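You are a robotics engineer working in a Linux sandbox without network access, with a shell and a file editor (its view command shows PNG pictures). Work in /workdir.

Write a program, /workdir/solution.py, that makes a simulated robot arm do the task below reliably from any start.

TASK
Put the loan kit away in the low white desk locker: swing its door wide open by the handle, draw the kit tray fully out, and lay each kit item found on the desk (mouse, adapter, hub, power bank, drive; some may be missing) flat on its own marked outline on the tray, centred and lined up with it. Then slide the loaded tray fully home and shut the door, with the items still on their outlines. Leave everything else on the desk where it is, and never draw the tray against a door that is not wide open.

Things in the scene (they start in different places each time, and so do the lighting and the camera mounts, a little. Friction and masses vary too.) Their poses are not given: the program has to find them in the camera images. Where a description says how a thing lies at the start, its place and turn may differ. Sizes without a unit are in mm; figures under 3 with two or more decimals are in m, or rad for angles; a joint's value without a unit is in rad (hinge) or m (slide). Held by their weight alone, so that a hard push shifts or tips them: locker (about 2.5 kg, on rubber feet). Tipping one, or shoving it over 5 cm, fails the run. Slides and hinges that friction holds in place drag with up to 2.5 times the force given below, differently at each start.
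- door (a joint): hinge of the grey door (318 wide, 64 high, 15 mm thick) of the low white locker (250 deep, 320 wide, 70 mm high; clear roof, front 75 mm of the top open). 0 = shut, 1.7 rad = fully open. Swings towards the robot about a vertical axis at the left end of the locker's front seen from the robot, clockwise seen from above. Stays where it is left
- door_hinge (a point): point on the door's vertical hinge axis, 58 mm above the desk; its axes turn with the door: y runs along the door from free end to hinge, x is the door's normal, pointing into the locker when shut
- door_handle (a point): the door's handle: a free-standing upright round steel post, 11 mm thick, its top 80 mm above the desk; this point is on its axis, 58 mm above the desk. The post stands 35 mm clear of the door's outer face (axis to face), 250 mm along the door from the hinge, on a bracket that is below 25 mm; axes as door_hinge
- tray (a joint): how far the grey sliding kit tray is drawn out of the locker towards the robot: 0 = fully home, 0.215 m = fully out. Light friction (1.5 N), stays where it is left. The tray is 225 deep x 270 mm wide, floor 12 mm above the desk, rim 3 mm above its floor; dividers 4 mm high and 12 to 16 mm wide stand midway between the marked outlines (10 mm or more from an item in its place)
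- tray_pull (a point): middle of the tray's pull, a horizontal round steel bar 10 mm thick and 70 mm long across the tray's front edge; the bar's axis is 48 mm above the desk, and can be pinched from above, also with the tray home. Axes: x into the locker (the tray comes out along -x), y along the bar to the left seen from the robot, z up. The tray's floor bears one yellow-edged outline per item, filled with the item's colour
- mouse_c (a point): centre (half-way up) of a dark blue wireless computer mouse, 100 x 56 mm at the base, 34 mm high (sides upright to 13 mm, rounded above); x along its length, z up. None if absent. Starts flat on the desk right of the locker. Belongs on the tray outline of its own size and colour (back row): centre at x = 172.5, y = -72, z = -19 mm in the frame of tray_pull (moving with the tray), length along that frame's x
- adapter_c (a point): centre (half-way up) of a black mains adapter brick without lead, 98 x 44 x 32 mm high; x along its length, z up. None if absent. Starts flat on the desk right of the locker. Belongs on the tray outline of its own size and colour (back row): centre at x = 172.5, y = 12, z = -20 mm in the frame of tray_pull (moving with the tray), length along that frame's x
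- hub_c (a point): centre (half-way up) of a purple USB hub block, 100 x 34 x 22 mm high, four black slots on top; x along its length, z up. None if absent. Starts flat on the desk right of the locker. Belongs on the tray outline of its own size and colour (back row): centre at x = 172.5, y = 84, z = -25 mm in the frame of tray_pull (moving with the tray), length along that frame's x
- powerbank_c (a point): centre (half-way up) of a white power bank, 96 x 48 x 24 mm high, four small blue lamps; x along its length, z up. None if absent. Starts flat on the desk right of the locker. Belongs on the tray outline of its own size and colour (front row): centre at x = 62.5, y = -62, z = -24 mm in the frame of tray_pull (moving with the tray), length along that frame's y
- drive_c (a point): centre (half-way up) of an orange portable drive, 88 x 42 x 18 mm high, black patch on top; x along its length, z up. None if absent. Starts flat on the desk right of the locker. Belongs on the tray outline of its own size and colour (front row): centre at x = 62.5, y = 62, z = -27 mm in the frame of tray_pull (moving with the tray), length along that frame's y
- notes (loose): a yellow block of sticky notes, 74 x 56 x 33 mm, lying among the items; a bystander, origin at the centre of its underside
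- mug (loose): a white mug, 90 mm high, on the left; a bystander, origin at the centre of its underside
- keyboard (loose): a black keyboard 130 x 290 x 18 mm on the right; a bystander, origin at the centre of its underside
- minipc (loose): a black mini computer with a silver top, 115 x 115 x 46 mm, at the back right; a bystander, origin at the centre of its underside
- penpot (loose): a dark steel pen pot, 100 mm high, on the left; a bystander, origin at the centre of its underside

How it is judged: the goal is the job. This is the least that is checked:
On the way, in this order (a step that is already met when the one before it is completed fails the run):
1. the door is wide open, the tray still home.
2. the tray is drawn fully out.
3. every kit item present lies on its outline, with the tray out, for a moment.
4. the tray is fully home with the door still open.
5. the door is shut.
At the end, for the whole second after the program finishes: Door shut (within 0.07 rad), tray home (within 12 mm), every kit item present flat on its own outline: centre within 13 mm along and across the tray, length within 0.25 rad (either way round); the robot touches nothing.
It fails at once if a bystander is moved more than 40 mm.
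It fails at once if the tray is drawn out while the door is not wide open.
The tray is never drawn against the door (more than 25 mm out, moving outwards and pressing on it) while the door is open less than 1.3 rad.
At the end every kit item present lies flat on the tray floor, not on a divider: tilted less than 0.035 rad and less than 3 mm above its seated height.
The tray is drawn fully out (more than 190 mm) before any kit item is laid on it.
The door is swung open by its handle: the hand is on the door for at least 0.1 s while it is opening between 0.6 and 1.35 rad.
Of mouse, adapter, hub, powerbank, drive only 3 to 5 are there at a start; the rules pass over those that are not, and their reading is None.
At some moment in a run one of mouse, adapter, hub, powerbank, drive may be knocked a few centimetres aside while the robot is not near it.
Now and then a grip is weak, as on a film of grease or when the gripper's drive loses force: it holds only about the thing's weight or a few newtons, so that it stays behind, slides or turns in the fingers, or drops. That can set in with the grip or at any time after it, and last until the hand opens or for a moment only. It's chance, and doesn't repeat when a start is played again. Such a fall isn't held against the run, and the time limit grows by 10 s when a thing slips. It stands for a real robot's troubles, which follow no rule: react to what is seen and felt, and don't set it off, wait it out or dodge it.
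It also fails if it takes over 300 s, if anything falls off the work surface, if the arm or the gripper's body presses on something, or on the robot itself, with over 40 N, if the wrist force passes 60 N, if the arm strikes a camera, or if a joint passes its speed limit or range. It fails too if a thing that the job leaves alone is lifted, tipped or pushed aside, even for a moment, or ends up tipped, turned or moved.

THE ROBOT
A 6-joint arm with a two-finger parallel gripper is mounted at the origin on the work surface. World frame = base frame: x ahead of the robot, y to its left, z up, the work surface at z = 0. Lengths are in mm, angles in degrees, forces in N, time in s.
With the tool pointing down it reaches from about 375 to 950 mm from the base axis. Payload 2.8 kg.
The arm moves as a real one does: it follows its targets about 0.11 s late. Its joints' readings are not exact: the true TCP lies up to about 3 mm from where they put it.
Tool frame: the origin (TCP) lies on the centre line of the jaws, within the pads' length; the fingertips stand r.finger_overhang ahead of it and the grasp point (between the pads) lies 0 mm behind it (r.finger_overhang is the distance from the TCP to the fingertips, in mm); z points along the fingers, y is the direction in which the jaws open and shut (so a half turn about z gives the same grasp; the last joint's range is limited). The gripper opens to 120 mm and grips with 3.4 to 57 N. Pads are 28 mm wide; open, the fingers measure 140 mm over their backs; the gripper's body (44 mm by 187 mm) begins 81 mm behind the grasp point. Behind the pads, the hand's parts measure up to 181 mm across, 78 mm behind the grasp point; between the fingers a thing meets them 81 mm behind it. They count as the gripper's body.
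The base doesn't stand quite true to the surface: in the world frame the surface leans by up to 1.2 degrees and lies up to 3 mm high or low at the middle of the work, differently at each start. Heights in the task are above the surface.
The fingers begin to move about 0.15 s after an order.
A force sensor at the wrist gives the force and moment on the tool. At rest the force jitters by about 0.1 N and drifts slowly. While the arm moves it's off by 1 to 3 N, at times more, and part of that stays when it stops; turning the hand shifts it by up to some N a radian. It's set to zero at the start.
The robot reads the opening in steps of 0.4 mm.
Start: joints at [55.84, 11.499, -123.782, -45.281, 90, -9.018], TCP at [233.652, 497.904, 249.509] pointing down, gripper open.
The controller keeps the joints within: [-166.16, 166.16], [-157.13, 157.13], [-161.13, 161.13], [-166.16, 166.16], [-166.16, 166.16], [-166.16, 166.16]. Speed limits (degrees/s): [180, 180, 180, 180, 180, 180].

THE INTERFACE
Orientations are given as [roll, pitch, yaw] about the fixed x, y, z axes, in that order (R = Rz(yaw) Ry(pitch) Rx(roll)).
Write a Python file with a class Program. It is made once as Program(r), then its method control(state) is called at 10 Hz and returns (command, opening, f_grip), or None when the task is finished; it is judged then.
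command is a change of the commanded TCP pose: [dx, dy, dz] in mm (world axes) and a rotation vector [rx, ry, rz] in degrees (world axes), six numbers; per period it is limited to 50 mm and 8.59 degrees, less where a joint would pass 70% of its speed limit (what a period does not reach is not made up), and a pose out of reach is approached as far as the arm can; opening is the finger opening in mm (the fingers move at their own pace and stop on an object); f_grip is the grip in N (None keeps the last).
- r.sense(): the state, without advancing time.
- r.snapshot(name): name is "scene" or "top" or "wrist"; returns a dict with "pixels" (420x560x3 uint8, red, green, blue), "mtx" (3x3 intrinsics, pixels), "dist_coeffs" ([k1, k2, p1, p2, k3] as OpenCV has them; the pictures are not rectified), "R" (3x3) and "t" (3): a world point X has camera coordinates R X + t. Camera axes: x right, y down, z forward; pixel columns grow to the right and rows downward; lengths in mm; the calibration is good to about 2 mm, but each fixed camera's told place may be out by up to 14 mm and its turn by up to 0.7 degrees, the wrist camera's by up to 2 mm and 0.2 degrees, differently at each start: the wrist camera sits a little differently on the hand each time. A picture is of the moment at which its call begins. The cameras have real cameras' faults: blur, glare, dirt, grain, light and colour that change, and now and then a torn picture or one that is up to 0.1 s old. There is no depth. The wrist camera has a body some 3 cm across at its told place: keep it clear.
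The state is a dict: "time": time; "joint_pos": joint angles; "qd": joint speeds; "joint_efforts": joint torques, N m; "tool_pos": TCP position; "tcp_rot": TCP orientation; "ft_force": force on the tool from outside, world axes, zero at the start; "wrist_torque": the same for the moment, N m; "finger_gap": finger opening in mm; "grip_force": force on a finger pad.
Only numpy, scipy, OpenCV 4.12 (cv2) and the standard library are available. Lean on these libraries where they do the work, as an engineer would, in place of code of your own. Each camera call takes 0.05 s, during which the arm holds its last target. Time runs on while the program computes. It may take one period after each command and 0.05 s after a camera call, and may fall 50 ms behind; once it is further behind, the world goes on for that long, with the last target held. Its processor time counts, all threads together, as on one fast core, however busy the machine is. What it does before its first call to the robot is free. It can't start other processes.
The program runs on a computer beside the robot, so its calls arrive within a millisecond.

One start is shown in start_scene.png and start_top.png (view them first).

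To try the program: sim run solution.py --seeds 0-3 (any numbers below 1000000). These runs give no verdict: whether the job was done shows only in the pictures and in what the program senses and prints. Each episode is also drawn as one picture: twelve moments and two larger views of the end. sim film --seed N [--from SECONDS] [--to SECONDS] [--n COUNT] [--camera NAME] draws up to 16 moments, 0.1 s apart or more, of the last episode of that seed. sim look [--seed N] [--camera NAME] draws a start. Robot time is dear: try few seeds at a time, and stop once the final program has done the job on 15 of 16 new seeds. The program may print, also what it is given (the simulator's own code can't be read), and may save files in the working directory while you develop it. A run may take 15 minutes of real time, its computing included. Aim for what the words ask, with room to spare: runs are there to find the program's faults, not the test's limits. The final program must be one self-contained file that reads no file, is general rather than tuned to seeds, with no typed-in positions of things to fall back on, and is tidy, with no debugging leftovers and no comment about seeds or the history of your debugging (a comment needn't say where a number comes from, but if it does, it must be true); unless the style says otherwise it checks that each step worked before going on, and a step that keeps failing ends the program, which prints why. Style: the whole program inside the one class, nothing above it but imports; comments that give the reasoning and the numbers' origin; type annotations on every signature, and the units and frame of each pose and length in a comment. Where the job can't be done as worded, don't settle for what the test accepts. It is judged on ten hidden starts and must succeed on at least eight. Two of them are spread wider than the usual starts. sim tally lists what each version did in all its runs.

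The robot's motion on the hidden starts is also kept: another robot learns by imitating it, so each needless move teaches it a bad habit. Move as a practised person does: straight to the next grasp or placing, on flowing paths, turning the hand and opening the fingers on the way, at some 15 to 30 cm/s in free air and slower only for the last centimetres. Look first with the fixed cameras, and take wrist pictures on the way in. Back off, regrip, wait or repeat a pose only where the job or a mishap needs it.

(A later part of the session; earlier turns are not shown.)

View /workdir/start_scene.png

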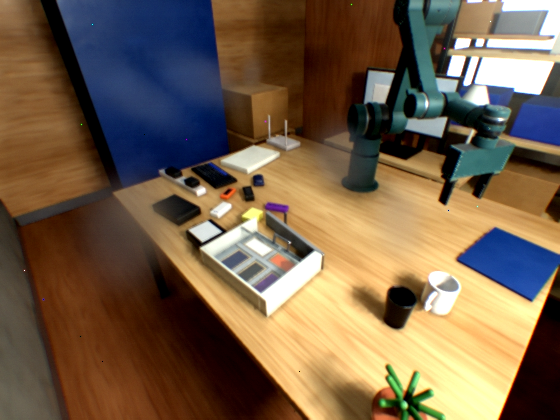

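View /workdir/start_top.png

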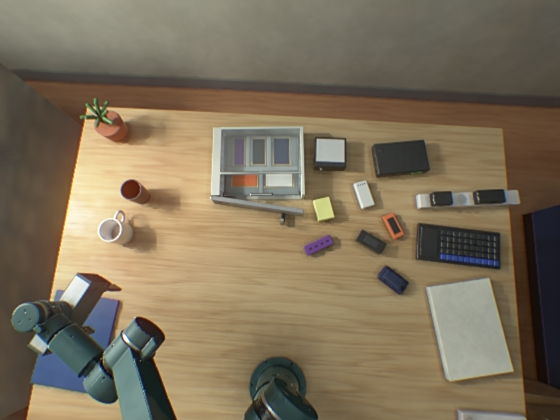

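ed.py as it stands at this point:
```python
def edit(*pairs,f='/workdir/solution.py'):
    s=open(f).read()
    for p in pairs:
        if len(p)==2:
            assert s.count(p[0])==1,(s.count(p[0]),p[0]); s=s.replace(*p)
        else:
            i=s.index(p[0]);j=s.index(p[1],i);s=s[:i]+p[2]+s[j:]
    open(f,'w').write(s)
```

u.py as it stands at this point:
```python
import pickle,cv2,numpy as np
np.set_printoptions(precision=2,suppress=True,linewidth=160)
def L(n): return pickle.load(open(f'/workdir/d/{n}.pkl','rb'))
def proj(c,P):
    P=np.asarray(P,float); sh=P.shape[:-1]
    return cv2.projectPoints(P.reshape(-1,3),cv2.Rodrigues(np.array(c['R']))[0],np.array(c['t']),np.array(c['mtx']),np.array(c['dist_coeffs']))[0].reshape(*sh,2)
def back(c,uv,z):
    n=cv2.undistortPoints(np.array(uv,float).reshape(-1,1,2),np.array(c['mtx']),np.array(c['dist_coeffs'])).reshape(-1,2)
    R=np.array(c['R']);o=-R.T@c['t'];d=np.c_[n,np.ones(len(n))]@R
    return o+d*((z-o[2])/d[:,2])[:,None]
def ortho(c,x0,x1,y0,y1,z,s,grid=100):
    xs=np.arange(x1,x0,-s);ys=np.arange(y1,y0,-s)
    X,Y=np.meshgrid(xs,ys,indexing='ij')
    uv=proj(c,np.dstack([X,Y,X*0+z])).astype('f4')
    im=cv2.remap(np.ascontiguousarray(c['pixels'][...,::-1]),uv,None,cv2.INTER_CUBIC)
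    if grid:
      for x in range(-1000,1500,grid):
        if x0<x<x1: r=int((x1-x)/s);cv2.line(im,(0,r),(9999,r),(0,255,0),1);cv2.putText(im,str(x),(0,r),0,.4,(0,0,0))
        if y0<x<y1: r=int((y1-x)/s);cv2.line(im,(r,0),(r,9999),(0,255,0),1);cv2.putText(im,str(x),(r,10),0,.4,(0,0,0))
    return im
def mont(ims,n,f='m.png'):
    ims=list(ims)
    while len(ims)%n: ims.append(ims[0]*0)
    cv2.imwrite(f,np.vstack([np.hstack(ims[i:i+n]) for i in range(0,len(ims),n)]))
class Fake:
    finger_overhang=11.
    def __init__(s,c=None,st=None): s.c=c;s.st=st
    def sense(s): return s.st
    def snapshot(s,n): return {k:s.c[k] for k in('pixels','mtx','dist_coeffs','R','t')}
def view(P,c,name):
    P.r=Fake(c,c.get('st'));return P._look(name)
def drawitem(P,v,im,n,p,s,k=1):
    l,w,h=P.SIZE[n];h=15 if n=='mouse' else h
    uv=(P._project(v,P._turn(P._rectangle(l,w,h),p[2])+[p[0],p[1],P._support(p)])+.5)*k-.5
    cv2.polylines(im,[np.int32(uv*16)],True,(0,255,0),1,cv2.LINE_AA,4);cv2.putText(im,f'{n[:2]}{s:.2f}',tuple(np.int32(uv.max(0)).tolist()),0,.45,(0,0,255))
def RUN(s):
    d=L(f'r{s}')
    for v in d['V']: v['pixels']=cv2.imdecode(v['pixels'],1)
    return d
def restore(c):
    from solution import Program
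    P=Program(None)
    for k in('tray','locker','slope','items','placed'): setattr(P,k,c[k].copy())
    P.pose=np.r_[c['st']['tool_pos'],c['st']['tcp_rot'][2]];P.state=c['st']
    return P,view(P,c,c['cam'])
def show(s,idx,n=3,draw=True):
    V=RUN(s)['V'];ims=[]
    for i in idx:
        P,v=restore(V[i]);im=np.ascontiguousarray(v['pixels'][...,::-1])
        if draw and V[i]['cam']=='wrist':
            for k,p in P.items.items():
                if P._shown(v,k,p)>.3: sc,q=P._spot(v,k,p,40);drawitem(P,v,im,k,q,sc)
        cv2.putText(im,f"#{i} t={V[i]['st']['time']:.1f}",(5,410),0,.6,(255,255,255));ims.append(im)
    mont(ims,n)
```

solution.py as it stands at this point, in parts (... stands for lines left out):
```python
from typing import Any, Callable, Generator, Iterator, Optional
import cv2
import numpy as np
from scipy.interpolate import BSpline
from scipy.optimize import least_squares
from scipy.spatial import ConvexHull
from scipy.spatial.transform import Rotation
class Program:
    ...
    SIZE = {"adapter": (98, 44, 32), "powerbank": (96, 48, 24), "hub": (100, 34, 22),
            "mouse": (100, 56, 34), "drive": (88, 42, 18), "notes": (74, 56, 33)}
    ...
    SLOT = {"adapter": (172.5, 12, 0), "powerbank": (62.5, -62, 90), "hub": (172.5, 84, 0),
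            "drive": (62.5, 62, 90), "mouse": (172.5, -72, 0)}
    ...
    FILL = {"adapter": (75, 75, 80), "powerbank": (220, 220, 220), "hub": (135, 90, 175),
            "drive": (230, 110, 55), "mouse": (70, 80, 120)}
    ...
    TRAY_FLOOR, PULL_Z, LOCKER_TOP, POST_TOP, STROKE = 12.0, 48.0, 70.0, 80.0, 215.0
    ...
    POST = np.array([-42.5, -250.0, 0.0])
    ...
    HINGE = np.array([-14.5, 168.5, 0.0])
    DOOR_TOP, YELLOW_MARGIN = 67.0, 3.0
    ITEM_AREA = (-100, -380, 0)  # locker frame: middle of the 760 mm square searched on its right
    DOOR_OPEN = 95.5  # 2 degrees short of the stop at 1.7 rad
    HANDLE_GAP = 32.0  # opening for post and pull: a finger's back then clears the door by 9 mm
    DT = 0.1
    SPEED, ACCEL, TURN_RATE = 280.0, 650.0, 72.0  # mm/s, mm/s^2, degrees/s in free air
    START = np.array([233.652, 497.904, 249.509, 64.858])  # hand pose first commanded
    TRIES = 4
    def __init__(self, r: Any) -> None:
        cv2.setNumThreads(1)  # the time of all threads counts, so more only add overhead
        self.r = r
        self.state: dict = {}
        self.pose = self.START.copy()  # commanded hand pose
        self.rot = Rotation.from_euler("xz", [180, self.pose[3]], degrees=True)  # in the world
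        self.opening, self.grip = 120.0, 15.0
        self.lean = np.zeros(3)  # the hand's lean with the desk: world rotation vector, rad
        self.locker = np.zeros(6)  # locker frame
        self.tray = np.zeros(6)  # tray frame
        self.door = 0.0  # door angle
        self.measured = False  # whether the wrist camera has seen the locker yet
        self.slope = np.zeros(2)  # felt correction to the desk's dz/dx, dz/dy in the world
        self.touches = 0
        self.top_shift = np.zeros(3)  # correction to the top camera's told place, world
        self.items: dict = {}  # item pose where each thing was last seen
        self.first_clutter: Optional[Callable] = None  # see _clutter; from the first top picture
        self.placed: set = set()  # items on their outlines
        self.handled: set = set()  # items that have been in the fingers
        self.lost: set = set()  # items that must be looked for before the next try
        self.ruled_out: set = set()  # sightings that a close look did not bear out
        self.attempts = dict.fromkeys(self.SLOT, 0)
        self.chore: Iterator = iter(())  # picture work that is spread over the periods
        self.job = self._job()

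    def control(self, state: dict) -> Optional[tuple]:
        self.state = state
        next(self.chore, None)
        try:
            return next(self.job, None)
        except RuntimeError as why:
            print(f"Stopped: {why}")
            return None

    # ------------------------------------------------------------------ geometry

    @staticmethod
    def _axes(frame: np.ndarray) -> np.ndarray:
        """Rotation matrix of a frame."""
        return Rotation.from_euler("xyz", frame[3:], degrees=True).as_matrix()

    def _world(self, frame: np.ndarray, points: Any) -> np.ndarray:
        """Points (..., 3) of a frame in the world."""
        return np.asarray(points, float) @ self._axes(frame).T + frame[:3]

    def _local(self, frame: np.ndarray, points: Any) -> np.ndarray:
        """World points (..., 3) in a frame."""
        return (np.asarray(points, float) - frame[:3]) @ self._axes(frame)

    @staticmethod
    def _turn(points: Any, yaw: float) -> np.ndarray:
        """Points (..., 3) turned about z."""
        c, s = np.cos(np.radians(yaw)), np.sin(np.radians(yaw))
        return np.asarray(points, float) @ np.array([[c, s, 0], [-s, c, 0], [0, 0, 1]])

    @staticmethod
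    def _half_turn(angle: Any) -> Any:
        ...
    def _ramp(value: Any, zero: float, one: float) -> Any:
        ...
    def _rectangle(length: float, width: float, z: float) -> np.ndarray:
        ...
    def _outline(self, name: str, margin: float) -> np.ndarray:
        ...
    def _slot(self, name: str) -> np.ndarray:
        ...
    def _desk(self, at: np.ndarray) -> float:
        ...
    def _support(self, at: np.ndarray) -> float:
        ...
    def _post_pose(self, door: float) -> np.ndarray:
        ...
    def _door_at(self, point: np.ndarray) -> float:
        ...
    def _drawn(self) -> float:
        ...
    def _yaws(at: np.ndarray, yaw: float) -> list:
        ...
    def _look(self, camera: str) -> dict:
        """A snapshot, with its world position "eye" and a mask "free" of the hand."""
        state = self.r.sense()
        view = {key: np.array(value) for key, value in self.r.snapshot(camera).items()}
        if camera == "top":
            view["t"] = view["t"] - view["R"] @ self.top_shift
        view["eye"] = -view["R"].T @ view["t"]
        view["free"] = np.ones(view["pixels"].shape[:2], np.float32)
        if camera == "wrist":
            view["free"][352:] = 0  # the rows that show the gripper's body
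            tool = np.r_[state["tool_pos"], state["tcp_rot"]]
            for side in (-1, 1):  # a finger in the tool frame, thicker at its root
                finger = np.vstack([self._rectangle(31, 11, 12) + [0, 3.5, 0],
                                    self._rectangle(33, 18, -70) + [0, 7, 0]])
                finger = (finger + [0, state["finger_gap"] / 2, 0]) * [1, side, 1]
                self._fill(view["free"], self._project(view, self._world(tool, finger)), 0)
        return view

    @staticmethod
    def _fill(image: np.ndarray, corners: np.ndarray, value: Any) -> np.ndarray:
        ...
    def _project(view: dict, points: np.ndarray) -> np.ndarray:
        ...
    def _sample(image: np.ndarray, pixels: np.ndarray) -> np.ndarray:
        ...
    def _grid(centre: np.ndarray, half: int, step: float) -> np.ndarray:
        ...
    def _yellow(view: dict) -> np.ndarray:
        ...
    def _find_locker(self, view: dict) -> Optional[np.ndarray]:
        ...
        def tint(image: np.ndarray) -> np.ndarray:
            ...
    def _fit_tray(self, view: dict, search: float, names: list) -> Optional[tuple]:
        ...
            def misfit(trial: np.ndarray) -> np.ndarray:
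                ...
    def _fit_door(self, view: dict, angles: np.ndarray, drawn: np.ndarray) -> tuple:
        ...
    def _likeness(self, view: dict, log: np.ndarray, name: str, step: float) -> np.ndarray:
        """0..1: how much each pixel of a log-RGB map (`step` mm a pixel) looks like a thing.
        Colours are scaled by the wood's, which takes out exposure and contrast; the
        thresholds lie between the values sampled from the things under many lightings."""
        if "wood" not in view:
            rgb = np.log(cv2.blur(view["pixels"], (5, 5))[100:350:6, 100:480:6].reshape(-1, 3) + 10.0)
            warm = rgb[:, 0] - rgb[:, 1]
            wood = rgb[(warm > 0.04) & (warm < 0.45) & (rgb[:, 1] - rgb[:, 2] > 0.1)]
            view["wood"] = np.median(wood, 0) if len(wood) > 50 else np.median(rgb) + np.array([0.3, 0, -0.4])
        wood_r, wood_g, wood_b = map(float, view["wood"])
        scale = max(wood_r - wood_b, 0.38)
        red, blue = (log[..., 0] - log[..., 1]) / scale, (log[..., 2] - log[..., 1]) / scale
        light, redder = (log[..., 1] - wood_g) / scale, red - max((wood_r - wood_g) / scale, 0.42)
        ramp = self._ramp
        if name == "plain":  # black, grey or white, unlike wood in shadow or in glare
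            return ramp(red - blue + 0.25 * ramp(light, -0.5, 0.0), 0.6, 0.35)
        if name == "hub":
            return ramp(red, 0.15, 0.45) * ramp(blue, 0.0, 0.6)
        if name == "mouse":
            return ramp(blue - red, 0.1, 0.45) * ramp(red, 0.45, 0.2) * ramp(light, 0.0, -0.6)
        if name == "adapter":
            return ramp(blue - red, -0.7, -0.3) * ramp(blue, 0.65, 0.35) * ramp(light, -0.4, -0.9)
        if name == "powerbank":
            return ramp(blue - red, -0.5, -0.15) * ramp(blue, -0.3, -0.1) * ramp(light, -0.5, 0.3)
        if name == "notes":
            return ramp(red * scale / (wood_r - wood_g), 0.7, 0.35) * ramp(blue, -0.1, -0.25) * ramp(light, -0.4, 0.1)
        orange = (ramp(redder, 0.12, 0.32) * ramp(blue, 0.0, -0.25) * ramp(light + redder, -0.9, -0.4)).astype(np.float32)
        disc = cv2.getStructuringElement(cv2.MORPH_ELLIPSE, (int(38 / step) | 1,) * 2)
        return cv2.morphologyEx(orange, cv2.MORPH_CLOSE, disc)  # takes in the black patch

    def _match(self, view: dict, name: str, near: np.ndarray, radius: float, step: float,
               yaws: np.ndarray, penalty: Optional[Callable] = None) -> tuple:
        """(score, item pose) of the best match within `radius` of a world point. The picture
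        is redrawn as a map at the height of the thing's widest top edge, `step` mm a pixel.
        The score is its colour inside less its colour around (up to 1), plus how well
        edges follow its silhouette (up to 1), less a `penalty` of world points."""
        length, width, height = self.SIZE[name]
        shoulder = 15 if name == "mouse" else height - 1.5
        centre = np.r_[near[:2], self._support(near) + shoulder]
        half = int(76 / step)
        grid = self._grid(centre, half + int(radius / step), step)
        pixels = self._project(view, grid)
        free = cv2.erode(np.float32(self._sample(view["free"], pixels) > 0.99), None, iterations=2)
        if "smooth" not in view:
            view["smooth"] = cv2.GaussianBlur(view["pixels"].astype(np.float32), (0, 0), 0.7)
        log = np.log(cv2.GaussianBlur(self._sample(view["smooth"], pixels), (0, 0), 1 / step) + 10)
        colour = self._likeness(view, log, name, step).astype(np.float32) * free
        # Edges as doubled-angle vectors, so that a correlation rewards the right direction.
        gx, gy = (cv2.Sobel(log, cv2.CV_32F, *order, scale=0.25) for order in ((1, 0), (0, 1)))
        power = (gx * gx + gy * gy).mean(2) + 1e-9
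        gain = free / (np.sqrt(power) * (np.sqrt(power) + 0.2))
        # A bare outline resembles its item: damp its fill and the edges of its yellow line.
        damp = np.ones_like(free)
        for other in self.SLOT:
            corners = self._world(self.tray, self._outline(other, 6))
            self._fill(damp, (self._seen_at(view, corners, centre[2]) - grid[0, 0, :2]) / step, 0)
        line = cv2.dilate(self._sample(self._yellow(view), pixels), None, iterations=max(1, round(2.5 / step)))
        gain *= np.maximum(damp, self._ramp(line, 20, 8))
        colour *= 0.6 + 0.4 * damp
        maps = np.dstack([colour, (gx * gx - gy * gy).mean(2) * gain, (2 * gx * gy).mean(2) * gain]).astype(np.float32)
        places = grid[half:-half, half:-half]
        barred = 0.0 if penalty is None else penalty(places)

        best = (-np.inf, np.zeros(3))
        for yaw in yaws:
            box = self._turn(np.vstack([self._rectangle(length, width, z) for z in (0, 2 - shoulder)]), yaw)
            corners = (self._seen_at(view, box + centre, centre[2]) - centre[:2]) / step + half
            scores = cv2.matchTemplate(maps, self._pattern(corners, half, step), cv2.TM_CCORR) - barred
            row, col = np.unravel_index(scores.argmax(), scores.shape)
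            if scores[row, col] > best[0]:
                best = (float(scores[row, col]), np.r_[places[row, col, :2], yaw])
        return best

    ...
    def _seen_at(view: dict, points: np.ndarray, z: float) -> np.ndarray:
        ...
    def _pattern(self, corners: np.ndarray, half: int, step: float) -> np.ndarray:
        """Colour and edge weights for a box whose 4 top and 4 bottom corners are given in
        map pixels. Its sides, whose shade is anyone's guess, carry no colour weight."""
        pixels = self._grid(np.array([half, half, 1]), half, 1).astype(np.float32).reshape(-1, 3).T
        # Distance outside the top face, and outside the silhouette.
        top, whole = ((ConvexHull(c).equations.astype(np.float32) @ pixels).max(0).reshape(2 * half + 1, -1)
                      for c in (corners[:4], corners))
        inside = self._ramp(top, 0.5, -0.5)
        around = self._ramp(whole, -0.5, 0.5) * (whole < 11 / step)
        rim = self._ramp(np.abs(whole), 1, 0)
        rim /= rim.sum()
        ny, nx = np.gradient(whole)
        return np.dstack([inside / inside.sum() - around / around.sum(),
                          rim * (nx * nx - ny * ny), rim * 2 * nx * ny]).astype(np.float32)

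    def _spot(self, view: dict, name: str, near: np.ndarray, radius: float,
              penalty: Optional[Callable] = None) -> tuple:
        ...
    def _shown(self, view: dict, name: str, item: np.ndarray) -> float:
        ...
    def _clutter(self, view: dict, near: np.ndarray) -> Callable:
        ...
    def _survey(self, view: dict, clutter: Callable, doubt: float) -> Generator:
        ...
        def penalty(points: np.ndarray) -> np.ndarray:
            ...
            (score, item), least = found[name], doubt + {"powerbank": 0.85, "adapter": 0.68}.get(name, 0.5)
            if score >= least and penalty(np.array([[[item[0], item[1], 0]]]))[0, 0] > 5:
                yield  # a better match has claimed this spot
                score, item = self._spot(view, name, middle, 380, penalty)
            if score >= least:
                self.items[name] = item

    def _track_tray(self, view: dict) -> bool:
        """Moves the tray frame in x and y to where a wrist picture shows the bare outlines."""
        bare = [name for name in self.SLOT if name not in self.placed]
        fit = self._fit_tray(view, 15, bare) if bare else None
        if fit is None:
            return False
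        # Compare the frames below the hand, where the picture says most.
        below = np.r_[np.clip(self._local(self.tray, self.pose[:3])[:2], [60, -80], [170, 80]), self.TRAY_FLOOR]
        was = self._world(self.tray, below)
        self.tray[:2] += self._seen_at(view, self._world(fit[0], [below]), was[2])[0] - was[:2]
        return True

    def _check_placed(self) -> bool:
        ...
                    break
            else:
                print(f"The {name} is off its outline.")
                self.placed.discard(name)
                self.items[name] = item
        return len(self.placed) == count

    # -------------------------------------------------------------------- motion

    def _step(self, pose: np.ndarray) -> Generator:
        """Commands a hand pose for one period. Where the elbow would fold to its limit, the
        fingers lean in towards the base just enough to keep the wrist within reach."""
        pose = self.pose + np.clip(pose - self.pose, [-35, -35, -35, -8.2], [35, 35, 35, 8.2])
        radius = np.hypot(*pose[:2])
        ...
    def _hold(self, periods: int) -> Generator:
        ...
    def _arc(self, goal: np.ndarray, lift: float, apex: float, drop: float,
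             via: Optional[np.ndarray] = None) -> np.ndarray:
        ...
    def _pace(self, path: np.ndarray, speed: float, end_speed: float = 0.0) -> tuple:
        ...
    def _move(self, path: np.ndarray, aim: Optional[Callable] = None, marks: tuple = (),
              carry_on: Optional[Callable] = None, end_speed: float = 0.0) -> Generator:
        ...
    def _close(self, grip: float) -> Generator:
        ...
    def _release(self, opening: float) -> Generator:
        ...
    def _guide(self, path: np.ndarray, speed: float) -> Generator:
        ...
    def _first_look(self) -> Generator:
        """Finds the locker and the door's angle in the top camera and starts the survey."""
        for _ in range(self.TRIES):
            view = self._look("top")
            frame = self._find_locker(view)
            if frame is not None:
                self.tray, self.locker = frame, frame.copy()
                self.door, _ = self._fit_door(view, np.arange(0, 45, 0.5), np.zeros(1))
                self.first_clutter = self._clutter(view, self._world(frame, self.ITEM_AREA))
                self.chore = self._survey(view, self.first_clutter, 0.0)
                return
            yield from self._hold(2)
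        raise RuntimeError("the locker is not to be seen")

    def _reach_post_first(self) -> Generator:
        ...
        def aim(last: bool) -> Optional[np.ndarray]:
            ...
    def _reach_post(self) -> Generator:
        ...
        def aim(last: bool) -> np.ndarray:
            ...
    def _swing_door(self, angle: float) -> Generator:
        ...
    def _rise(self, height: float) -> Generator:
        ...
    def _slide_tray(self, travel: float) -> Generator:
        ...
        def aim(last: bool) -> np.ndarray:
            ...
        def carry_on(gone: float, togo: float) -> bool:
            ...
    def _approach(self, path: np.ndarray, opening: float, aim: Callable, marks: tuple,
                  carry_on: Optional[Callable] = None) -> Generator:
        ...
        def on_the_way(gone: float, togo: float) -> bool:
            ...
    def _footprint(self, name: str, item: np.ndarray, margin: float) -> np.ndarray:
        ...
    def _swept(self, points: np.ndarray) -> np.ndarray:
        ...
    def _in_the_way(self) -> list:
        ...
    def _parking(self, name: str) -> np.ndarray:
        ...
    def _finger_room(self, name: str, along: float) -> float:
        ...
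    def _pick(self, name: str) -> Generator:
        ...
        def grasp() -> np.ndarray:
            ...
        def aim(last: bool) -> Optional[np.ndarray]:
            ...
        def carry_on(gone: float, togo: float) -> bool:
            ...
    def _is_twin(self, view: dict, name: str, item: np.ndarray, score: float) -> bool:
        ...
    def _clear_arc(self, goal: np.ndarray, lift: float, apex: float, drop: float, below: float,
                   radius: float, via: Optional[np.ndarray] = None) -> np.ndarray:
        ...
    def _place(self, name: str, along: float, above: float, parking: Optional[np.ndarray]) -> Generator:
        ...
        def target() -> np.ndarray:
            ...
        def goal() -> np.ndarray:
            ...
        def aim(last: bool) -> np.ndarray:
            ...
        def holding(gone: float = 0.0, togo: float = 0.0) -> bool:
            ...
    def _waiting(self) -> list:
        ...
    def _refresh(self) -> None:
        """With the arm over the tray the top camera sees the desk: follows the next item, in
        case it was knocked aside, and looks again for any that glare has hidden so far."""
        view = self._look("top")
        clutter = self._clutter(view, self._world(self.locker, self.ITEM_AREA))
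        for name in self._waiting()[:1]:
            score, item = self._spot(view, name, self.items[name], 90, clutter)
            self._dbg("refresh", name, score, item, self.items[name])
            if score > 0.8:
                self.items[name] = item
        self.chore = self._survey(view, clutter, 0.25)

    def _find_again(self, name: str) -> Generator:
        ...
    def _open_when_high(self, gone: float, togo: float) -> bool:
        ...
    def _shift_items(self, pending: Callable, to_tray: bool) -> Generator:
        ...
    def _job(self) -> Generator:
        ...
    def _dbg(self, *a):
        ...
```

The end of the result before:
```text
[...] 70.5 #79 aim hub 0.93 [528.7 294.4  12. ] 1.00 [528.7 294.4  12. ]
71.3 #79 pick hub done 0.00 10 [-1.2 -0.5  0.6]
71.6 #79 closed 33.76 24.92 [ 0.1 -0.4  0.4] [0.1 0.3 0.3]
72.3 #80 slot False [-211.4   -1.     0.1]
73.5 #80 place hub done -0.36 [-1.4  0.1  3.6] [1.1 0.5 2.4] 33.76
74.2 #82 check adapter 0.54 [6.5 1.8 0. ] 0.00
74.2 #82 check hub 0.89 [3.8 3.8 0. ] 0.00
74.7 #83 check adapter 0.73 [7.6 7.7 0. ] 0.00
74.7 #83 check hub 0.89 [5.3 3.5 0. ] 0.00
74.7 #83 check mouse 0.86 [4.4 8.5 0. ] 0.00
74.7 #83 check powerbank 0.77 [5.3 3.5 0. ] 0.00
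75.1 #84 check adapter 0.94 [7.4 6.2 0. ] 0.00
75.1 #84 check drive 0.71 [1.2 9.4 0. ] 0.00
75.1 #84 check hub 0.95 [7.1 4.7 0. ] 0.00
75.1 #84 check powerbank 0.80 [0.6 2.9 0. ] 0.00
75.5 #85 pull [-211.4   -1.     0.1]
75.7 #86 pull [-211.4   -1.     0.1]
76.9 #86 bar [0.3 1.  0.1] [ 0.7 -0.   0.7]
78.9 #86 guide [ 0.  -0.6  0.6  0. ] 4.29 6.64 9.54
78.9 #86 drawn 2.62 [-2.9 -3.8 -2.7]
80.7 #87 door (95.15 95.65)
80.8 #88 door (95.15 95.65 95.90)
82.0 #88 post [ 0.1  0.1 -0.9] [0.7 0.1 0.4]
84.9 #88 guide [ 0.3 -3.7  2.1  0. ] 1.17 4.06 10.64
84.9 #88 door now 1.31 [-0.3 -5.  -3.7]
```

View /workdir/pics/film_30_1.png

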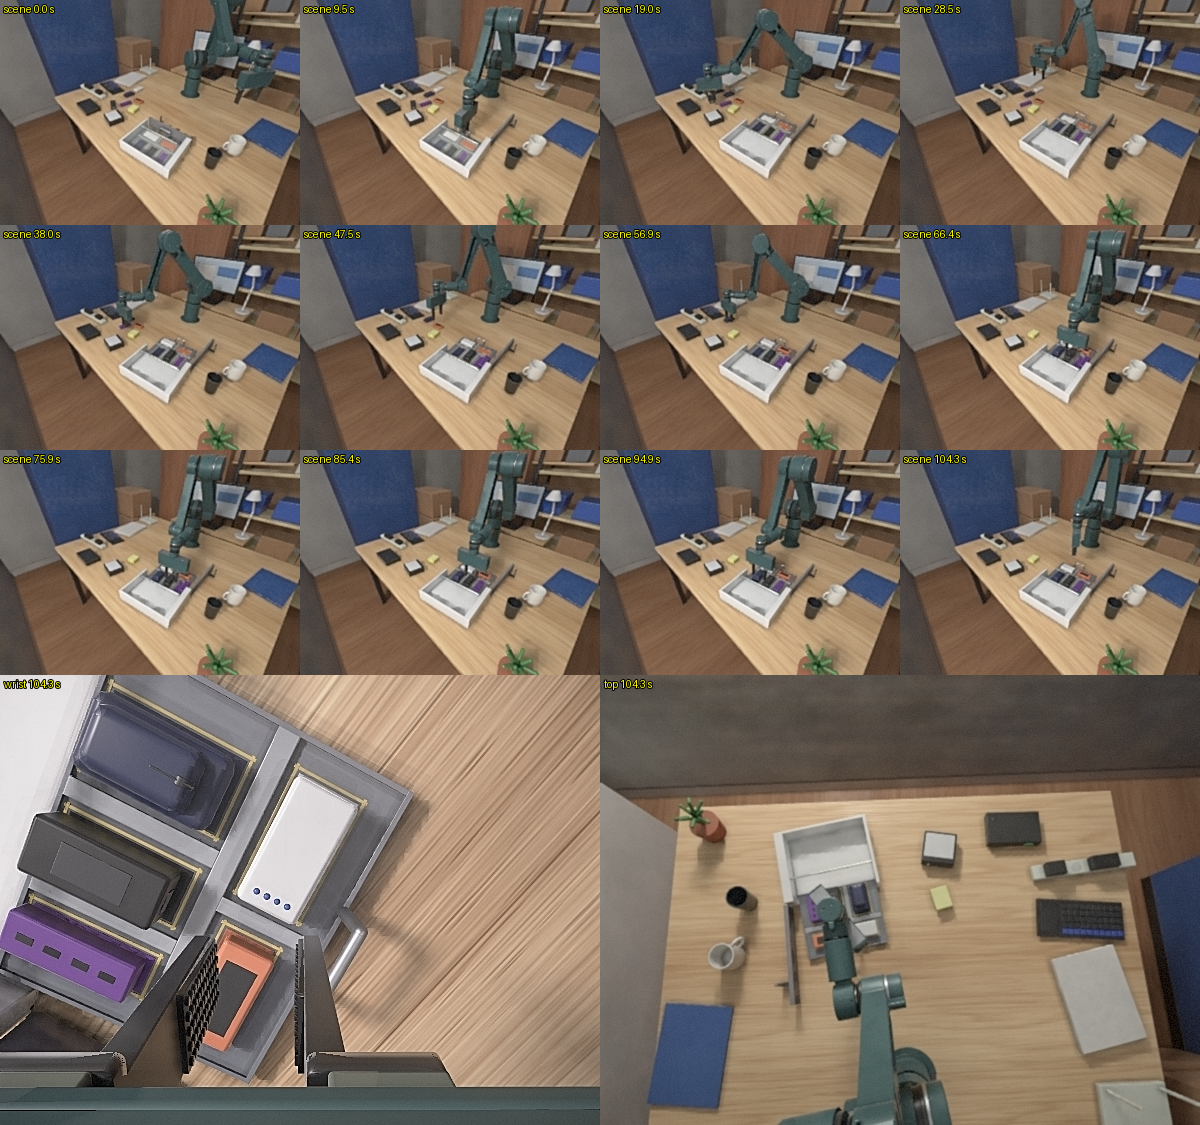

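```bash
cd /workdir; python3 -c "
from u import *
show(1,[6,7,15,22,24,31,43,45,49,66,83,84])"
```

View /workdir/m.png

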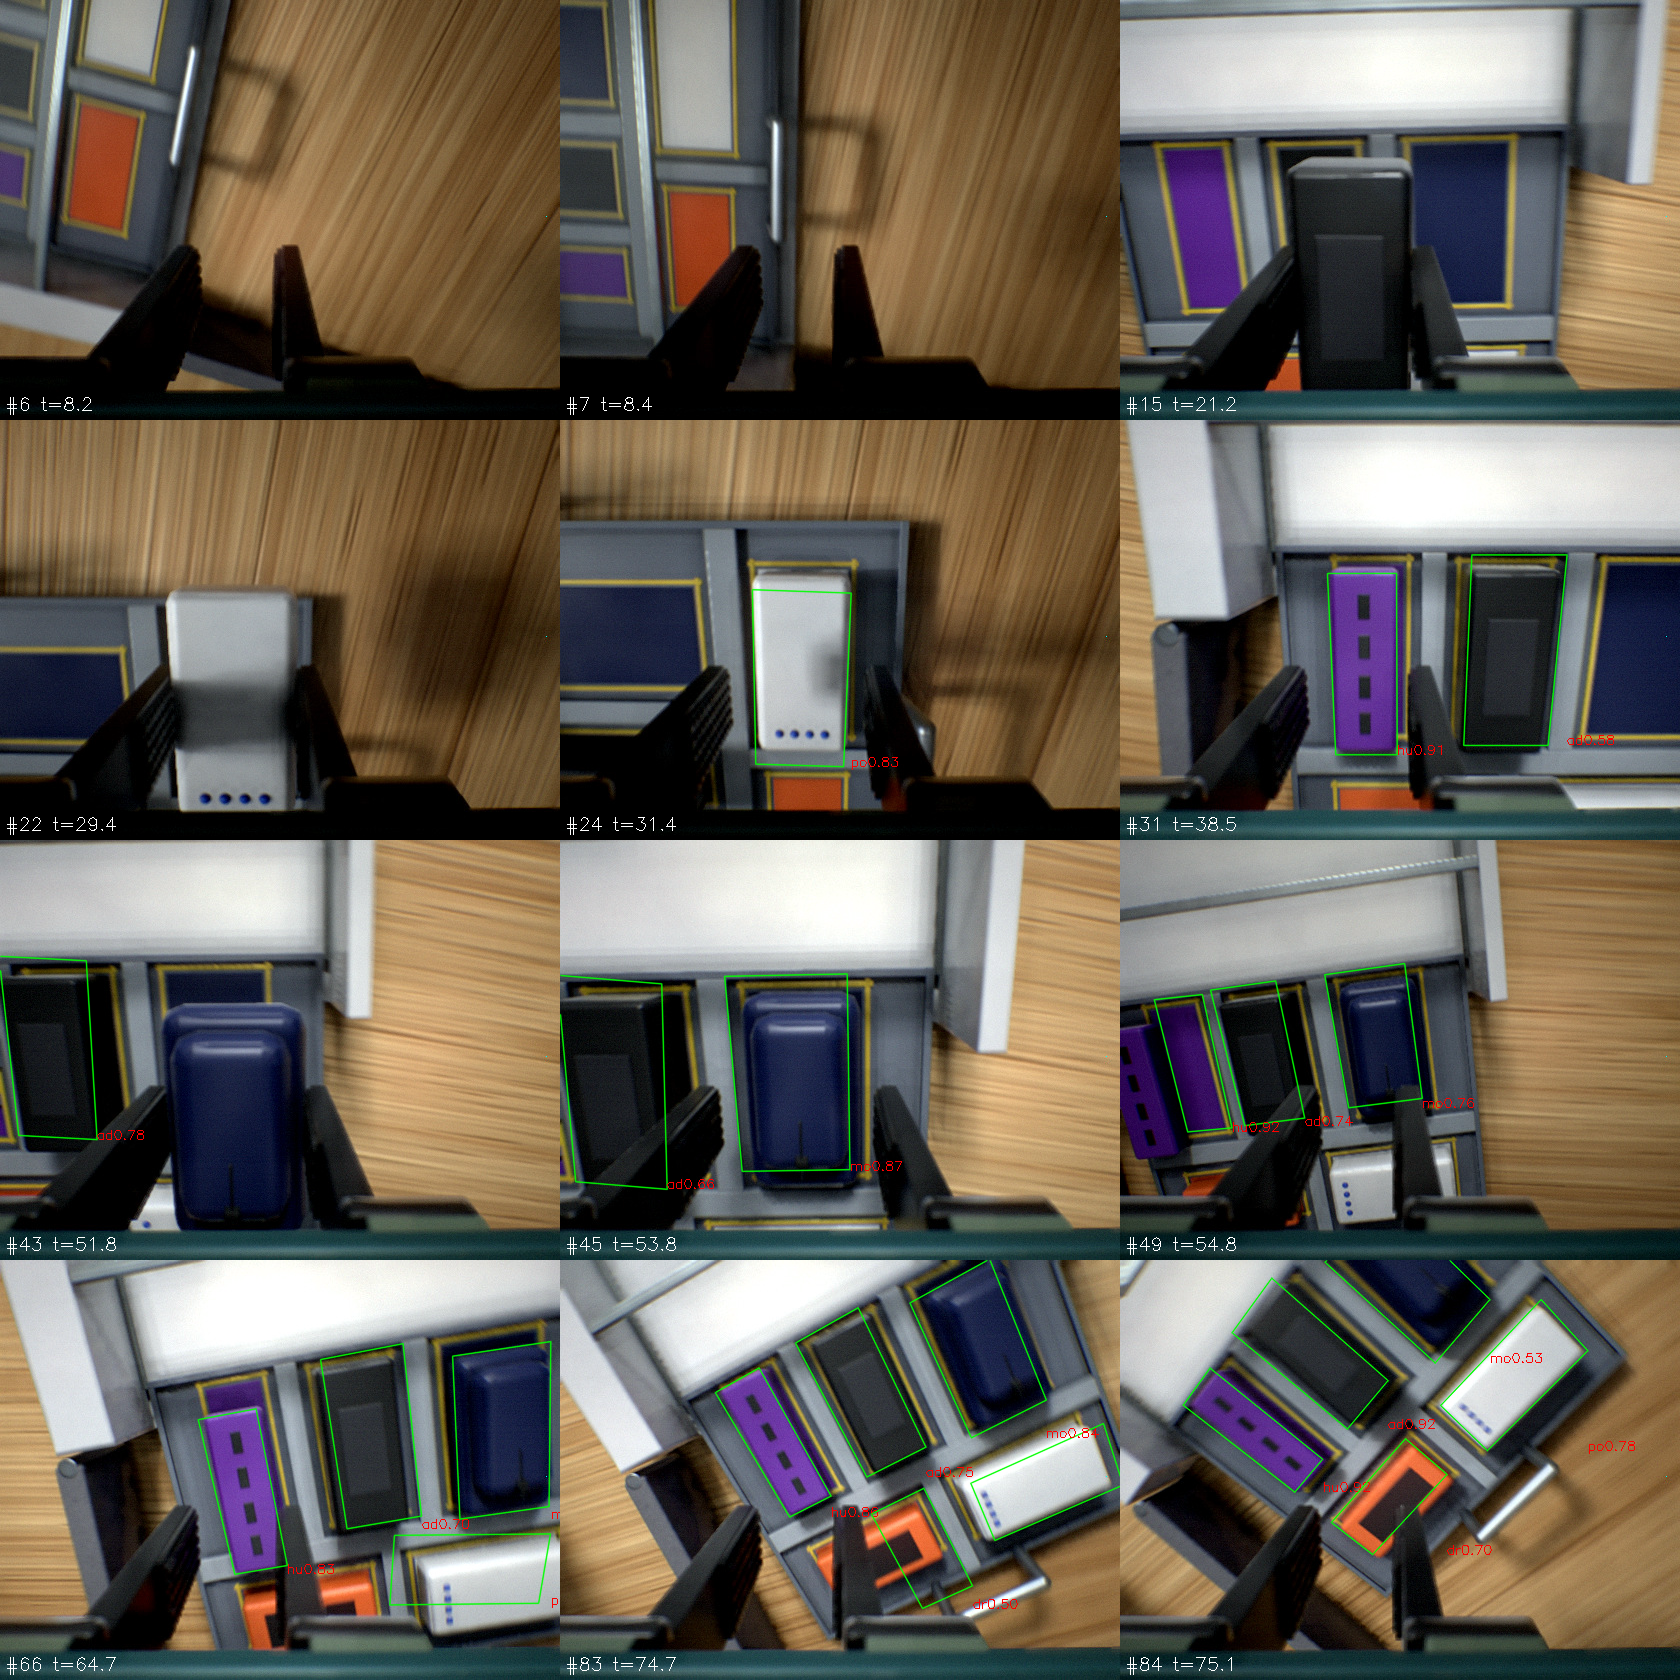

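```bash
cd /workdir; python3 - <<'E'
from ed import edit
edit(
('''        # A bare outline resembles''','        places = grid','''        maps = [colour, colour, (gx * gx - gy * gy).mean(2) * gain, (2 * gx * gy).mean(2) * gain, 0 * free]
        # Colour that the tray itself explains says little. Its yellow lines say more: an item
        # hides those behind it, which tells it from its bare outline.
        part = self._tray_parts(view, grid)
        if part.any():
            share = np.bincount(part.ravel(), colour.ravel(), 10) / (np.bincount(part.ravel(), free.ravel(), 10) + 1)
            share = self._ramp(share, 0.15, 0.6)
            share[:2] = 0
            yellow = self._ramp(self._sample(self._yellow(view), pixels), 8, 18)
            yellow *= cv2.dilate(np.uint8(part == 1), None, iterations=round(4 / step))
            colour = colour * (1 - yellow)
            hidden = (part == 1) * colour * (1 - cv2.dilate(yellow, None))
            maps[:2] = colour * (1 - 0.4 * share[part]), colour * (1 - share[part])
            maps[4] = (hidden - yellow) * 0.7 * step ** 2 / (2.5 * 2 * (length + width))
        maps = np.dstack(maps).astype(np.float32)
'''),
('''    @staticmethod
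    def _seen_at''','''    def _tray_parts(self, view: dict, points: np.ndarray) -> np.ndarray:
        """What lies behind world points (m, n, 3) with the tray bare: 0 not the tray, 1 a yellow
        line, 2 floor, 3 a divider, 4 the locker's floor, 5 to 9 the fill of an outline."""
        eye = self._local(self.tray, view["eye"])
        rays = self._local(self.tray, points) - eye
        x, y, _ = np.moveaxis(eye + rays * (self.TRAY_FLOOR - eye[2]) / rays[..., 2:], -1, 0)
        margins = []  # mm outside each item's footprint
        for name in self.SLOT:
            corners = self._outline(name, 0)
            (cx, cy, _), (sx, sy, _) = corners.mean(0), np.ptp(corners, axis=0) / 2
            margins.append(np.maximum(np.abs(x - cx) - sx, np.abs(y - cy) - sy))
        nearest, second = np.sort(margins, 0)[:2]
        return np.select([(x < 8) | (x > 440) | (np.abs(y) > 140), x > 235,
                          nearest < self.YELLOW_MARGIN - 1.25, nearest < self.YELLOW_MARGIN + 1.25,
                          (nearest > 9) & (second < 28)], [0, 4, 5 + np.argmin(margins, 0), 1, 3], 2)

    @staticmethod
    def _seen_at'''),
('''        return np.dstack([inside / inside.sum() - around / around.sum(),
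                          rim * (nx * nx - ny * ny), rim * 2 * nx * ny]).astype(np.float32)''',
'''        return np.dstack([inside / inside.sum(), -around / around.sum(), rim * (nx * nx - ny * ny),
                          rim * 2 * nx * ny, self._ramp(whole, 0.5, -0.5)]).astype(np.float32)'''),
('''        red, blue = (log[..., 0] - log[..., 1]) / scale, (log[..., 2] - log[..., 1]) / scale
''','''        tint = log - view.get("grey", np.float32(0))
        red, blue = (tint[..., 0] - tint[..., 1]) / scale, (tint[..., 2] - tint[..., 1]) / scale
'''),
('    def _track_tray','    # -------------------------------------------------------------------- motion','''    def _register(self, view: dict) -> bool:
        """Adjusts a wrist picture to the tray in it. Its colours are referred to the long divider's
        grey, as little wood is in sight. Its pose is corrected by the yellow lines, which undoes
        the error of a late picture; returns whether that worked."""
        divider = np.linspace([104.5, -120, 16], [104.5, 120, 16], 40)[None]
        pixels = self._project(view, self._world(self.tray, divider))
        free = self._sample(view["free"], pixels) > 0.99
        if free.sum() > 5:
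            view["grey"] = np.log(np.percentile(self._sample(view["pixels"], pixels)[free], 60, 0) + 10).astype(np.float32)
            view["wood"] = view["grey"][1] + np.array([0.05, -0.25, -0.68])  # as sampled side by side
        fit = self._fit_tray(view, 21, list(self.SLOT))
        if fit is None:
            return False
        view["eye"] = self._world(self.tray, self._local(fit[0], view["eye"]))
        view["R"] = view["R"] @ self._axes(fit[0]) @ self._axes(self.tray).T
        view["t"] = -view["R"] @ view["eye"]
        return True

    def _track_tray(self) -> None:
        """Moves the tray frame in x and y towards where a new wrist picture shows the outlines."""
        view = self._look("wrist")
        fit = self._fit_tray(view, 15, list(self.SLOT))
        if fit is not None:
            # Compare the frames below the hand, where the picture says most.
            below = np.r_[np.clip(self._local(self.tray, self.pose[:3])[:2], [60, -80], [170, 80]), self.TRAY_FLOOR]
            error = self._world(fit[0], below) - self._world(self.tray, below)
            self._dbg("track", error, fit[0][3:] - self.tray[3:], fit[1])
            if abs(error[2]) < 4 and abs(fit[0][5] - self.tray[5]) < 0.8:  # else the picture was late
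                self.tray[:2] += 0.5 * error[:2]

    def _on_outline(self, name: str, item: np.ndarray) -> bool:
        """Whether an item pose is well inside the dividers, which begin 10 mm from its place."""
        slot = self._slot(name)
        along, across, turn = np.abs(self._turn([*(item - slot)[:2], self._half_turn(item[2] - slot[2])], -slot[2]))
        return along < 8.5 and across + 0.7 * turn < 9.5  # a degree swings its ends by 0.7 to 0.9 mm

    def _inspect(self, view: dict) -> Generator:
        """Strikes off the placed items that a wrist picture shows are off their outlines.
        It runs beside the motion, one item a period."""
        if not self._register(view):
            self._dbg("unregistered")
            return
        for name in sorted(self.placed, key=lambda name: np.linalg.norm(self._slot(name)[:2] - self.pose[:2])):
            if self._shown(view, name, self._slot(name)) < 0.7:
                continue
            yield
            score, item = self._spot(view, name, self._slot(name), 65)
            self._dbg("check", name, score, self._turn(item - self._slot(name), -self._slot(name)[2]))
            self.checked.add(name)
            if name in self.placed and (score < 0.55 or not self._on_outline(name, item)):
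                print(f"The {name} is off its outline.")
                self.placed.remove(name)
                self.items[name] = item

'''),
('''        self.chore: Iterator = iter(())  # picture work that is spread over the periods
''','''        self.checked: set = set()  # placed items inspected since the hand was last away
        self.held: Optional[np.ndarray] = None  # corners of the item in the fingers, tool frame
        self.chores: list = []  # generators of picture work, spread over the periods
'''),('Iterator, ',''),
('        next(self.chore, None)\n','''        if self.chores and next(self.chores[0], "finished"):
            self.chores.pop(0)
'''),
('self.chore = self._survey(view, self.first_clutter, 0.0)','self.chores.append(self._survey(view, self.first_clutter, 0.0))'),
('self.chore = self._survey(view, clutter, 0.25)','self.chores.append(self._survey(view, clutter, 0.25))'),
('''finger)), 0)
''','''finger)), 0)
            if self.held is not None:
                self._fill(view["free"], self._project(view, self._world(tool, self.held)), 0)
'''),
)
edit(("im=np.ascontiguousarray(v['pixels'][...,::-1])","im=np.ascontiguousarray(v['pixels'][...,::-1]);reg=V[i]['cam']=='wrist' and P._support(P.pose)>P._desk(P.pose) and P._register(v)"),(':.1f}",(5',':.1f} {reg}",(5'),("P._shown(v,k,p)>.3","P._shown(v,k,p)>.6"),("v,k,p,40","v,k,p,65"),f='u.py')
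E
python3 -c "
from u import *
show(1,[17,24,31,38,45,49,60,62,66,75,83,84])"
```

View /workdir/m.png

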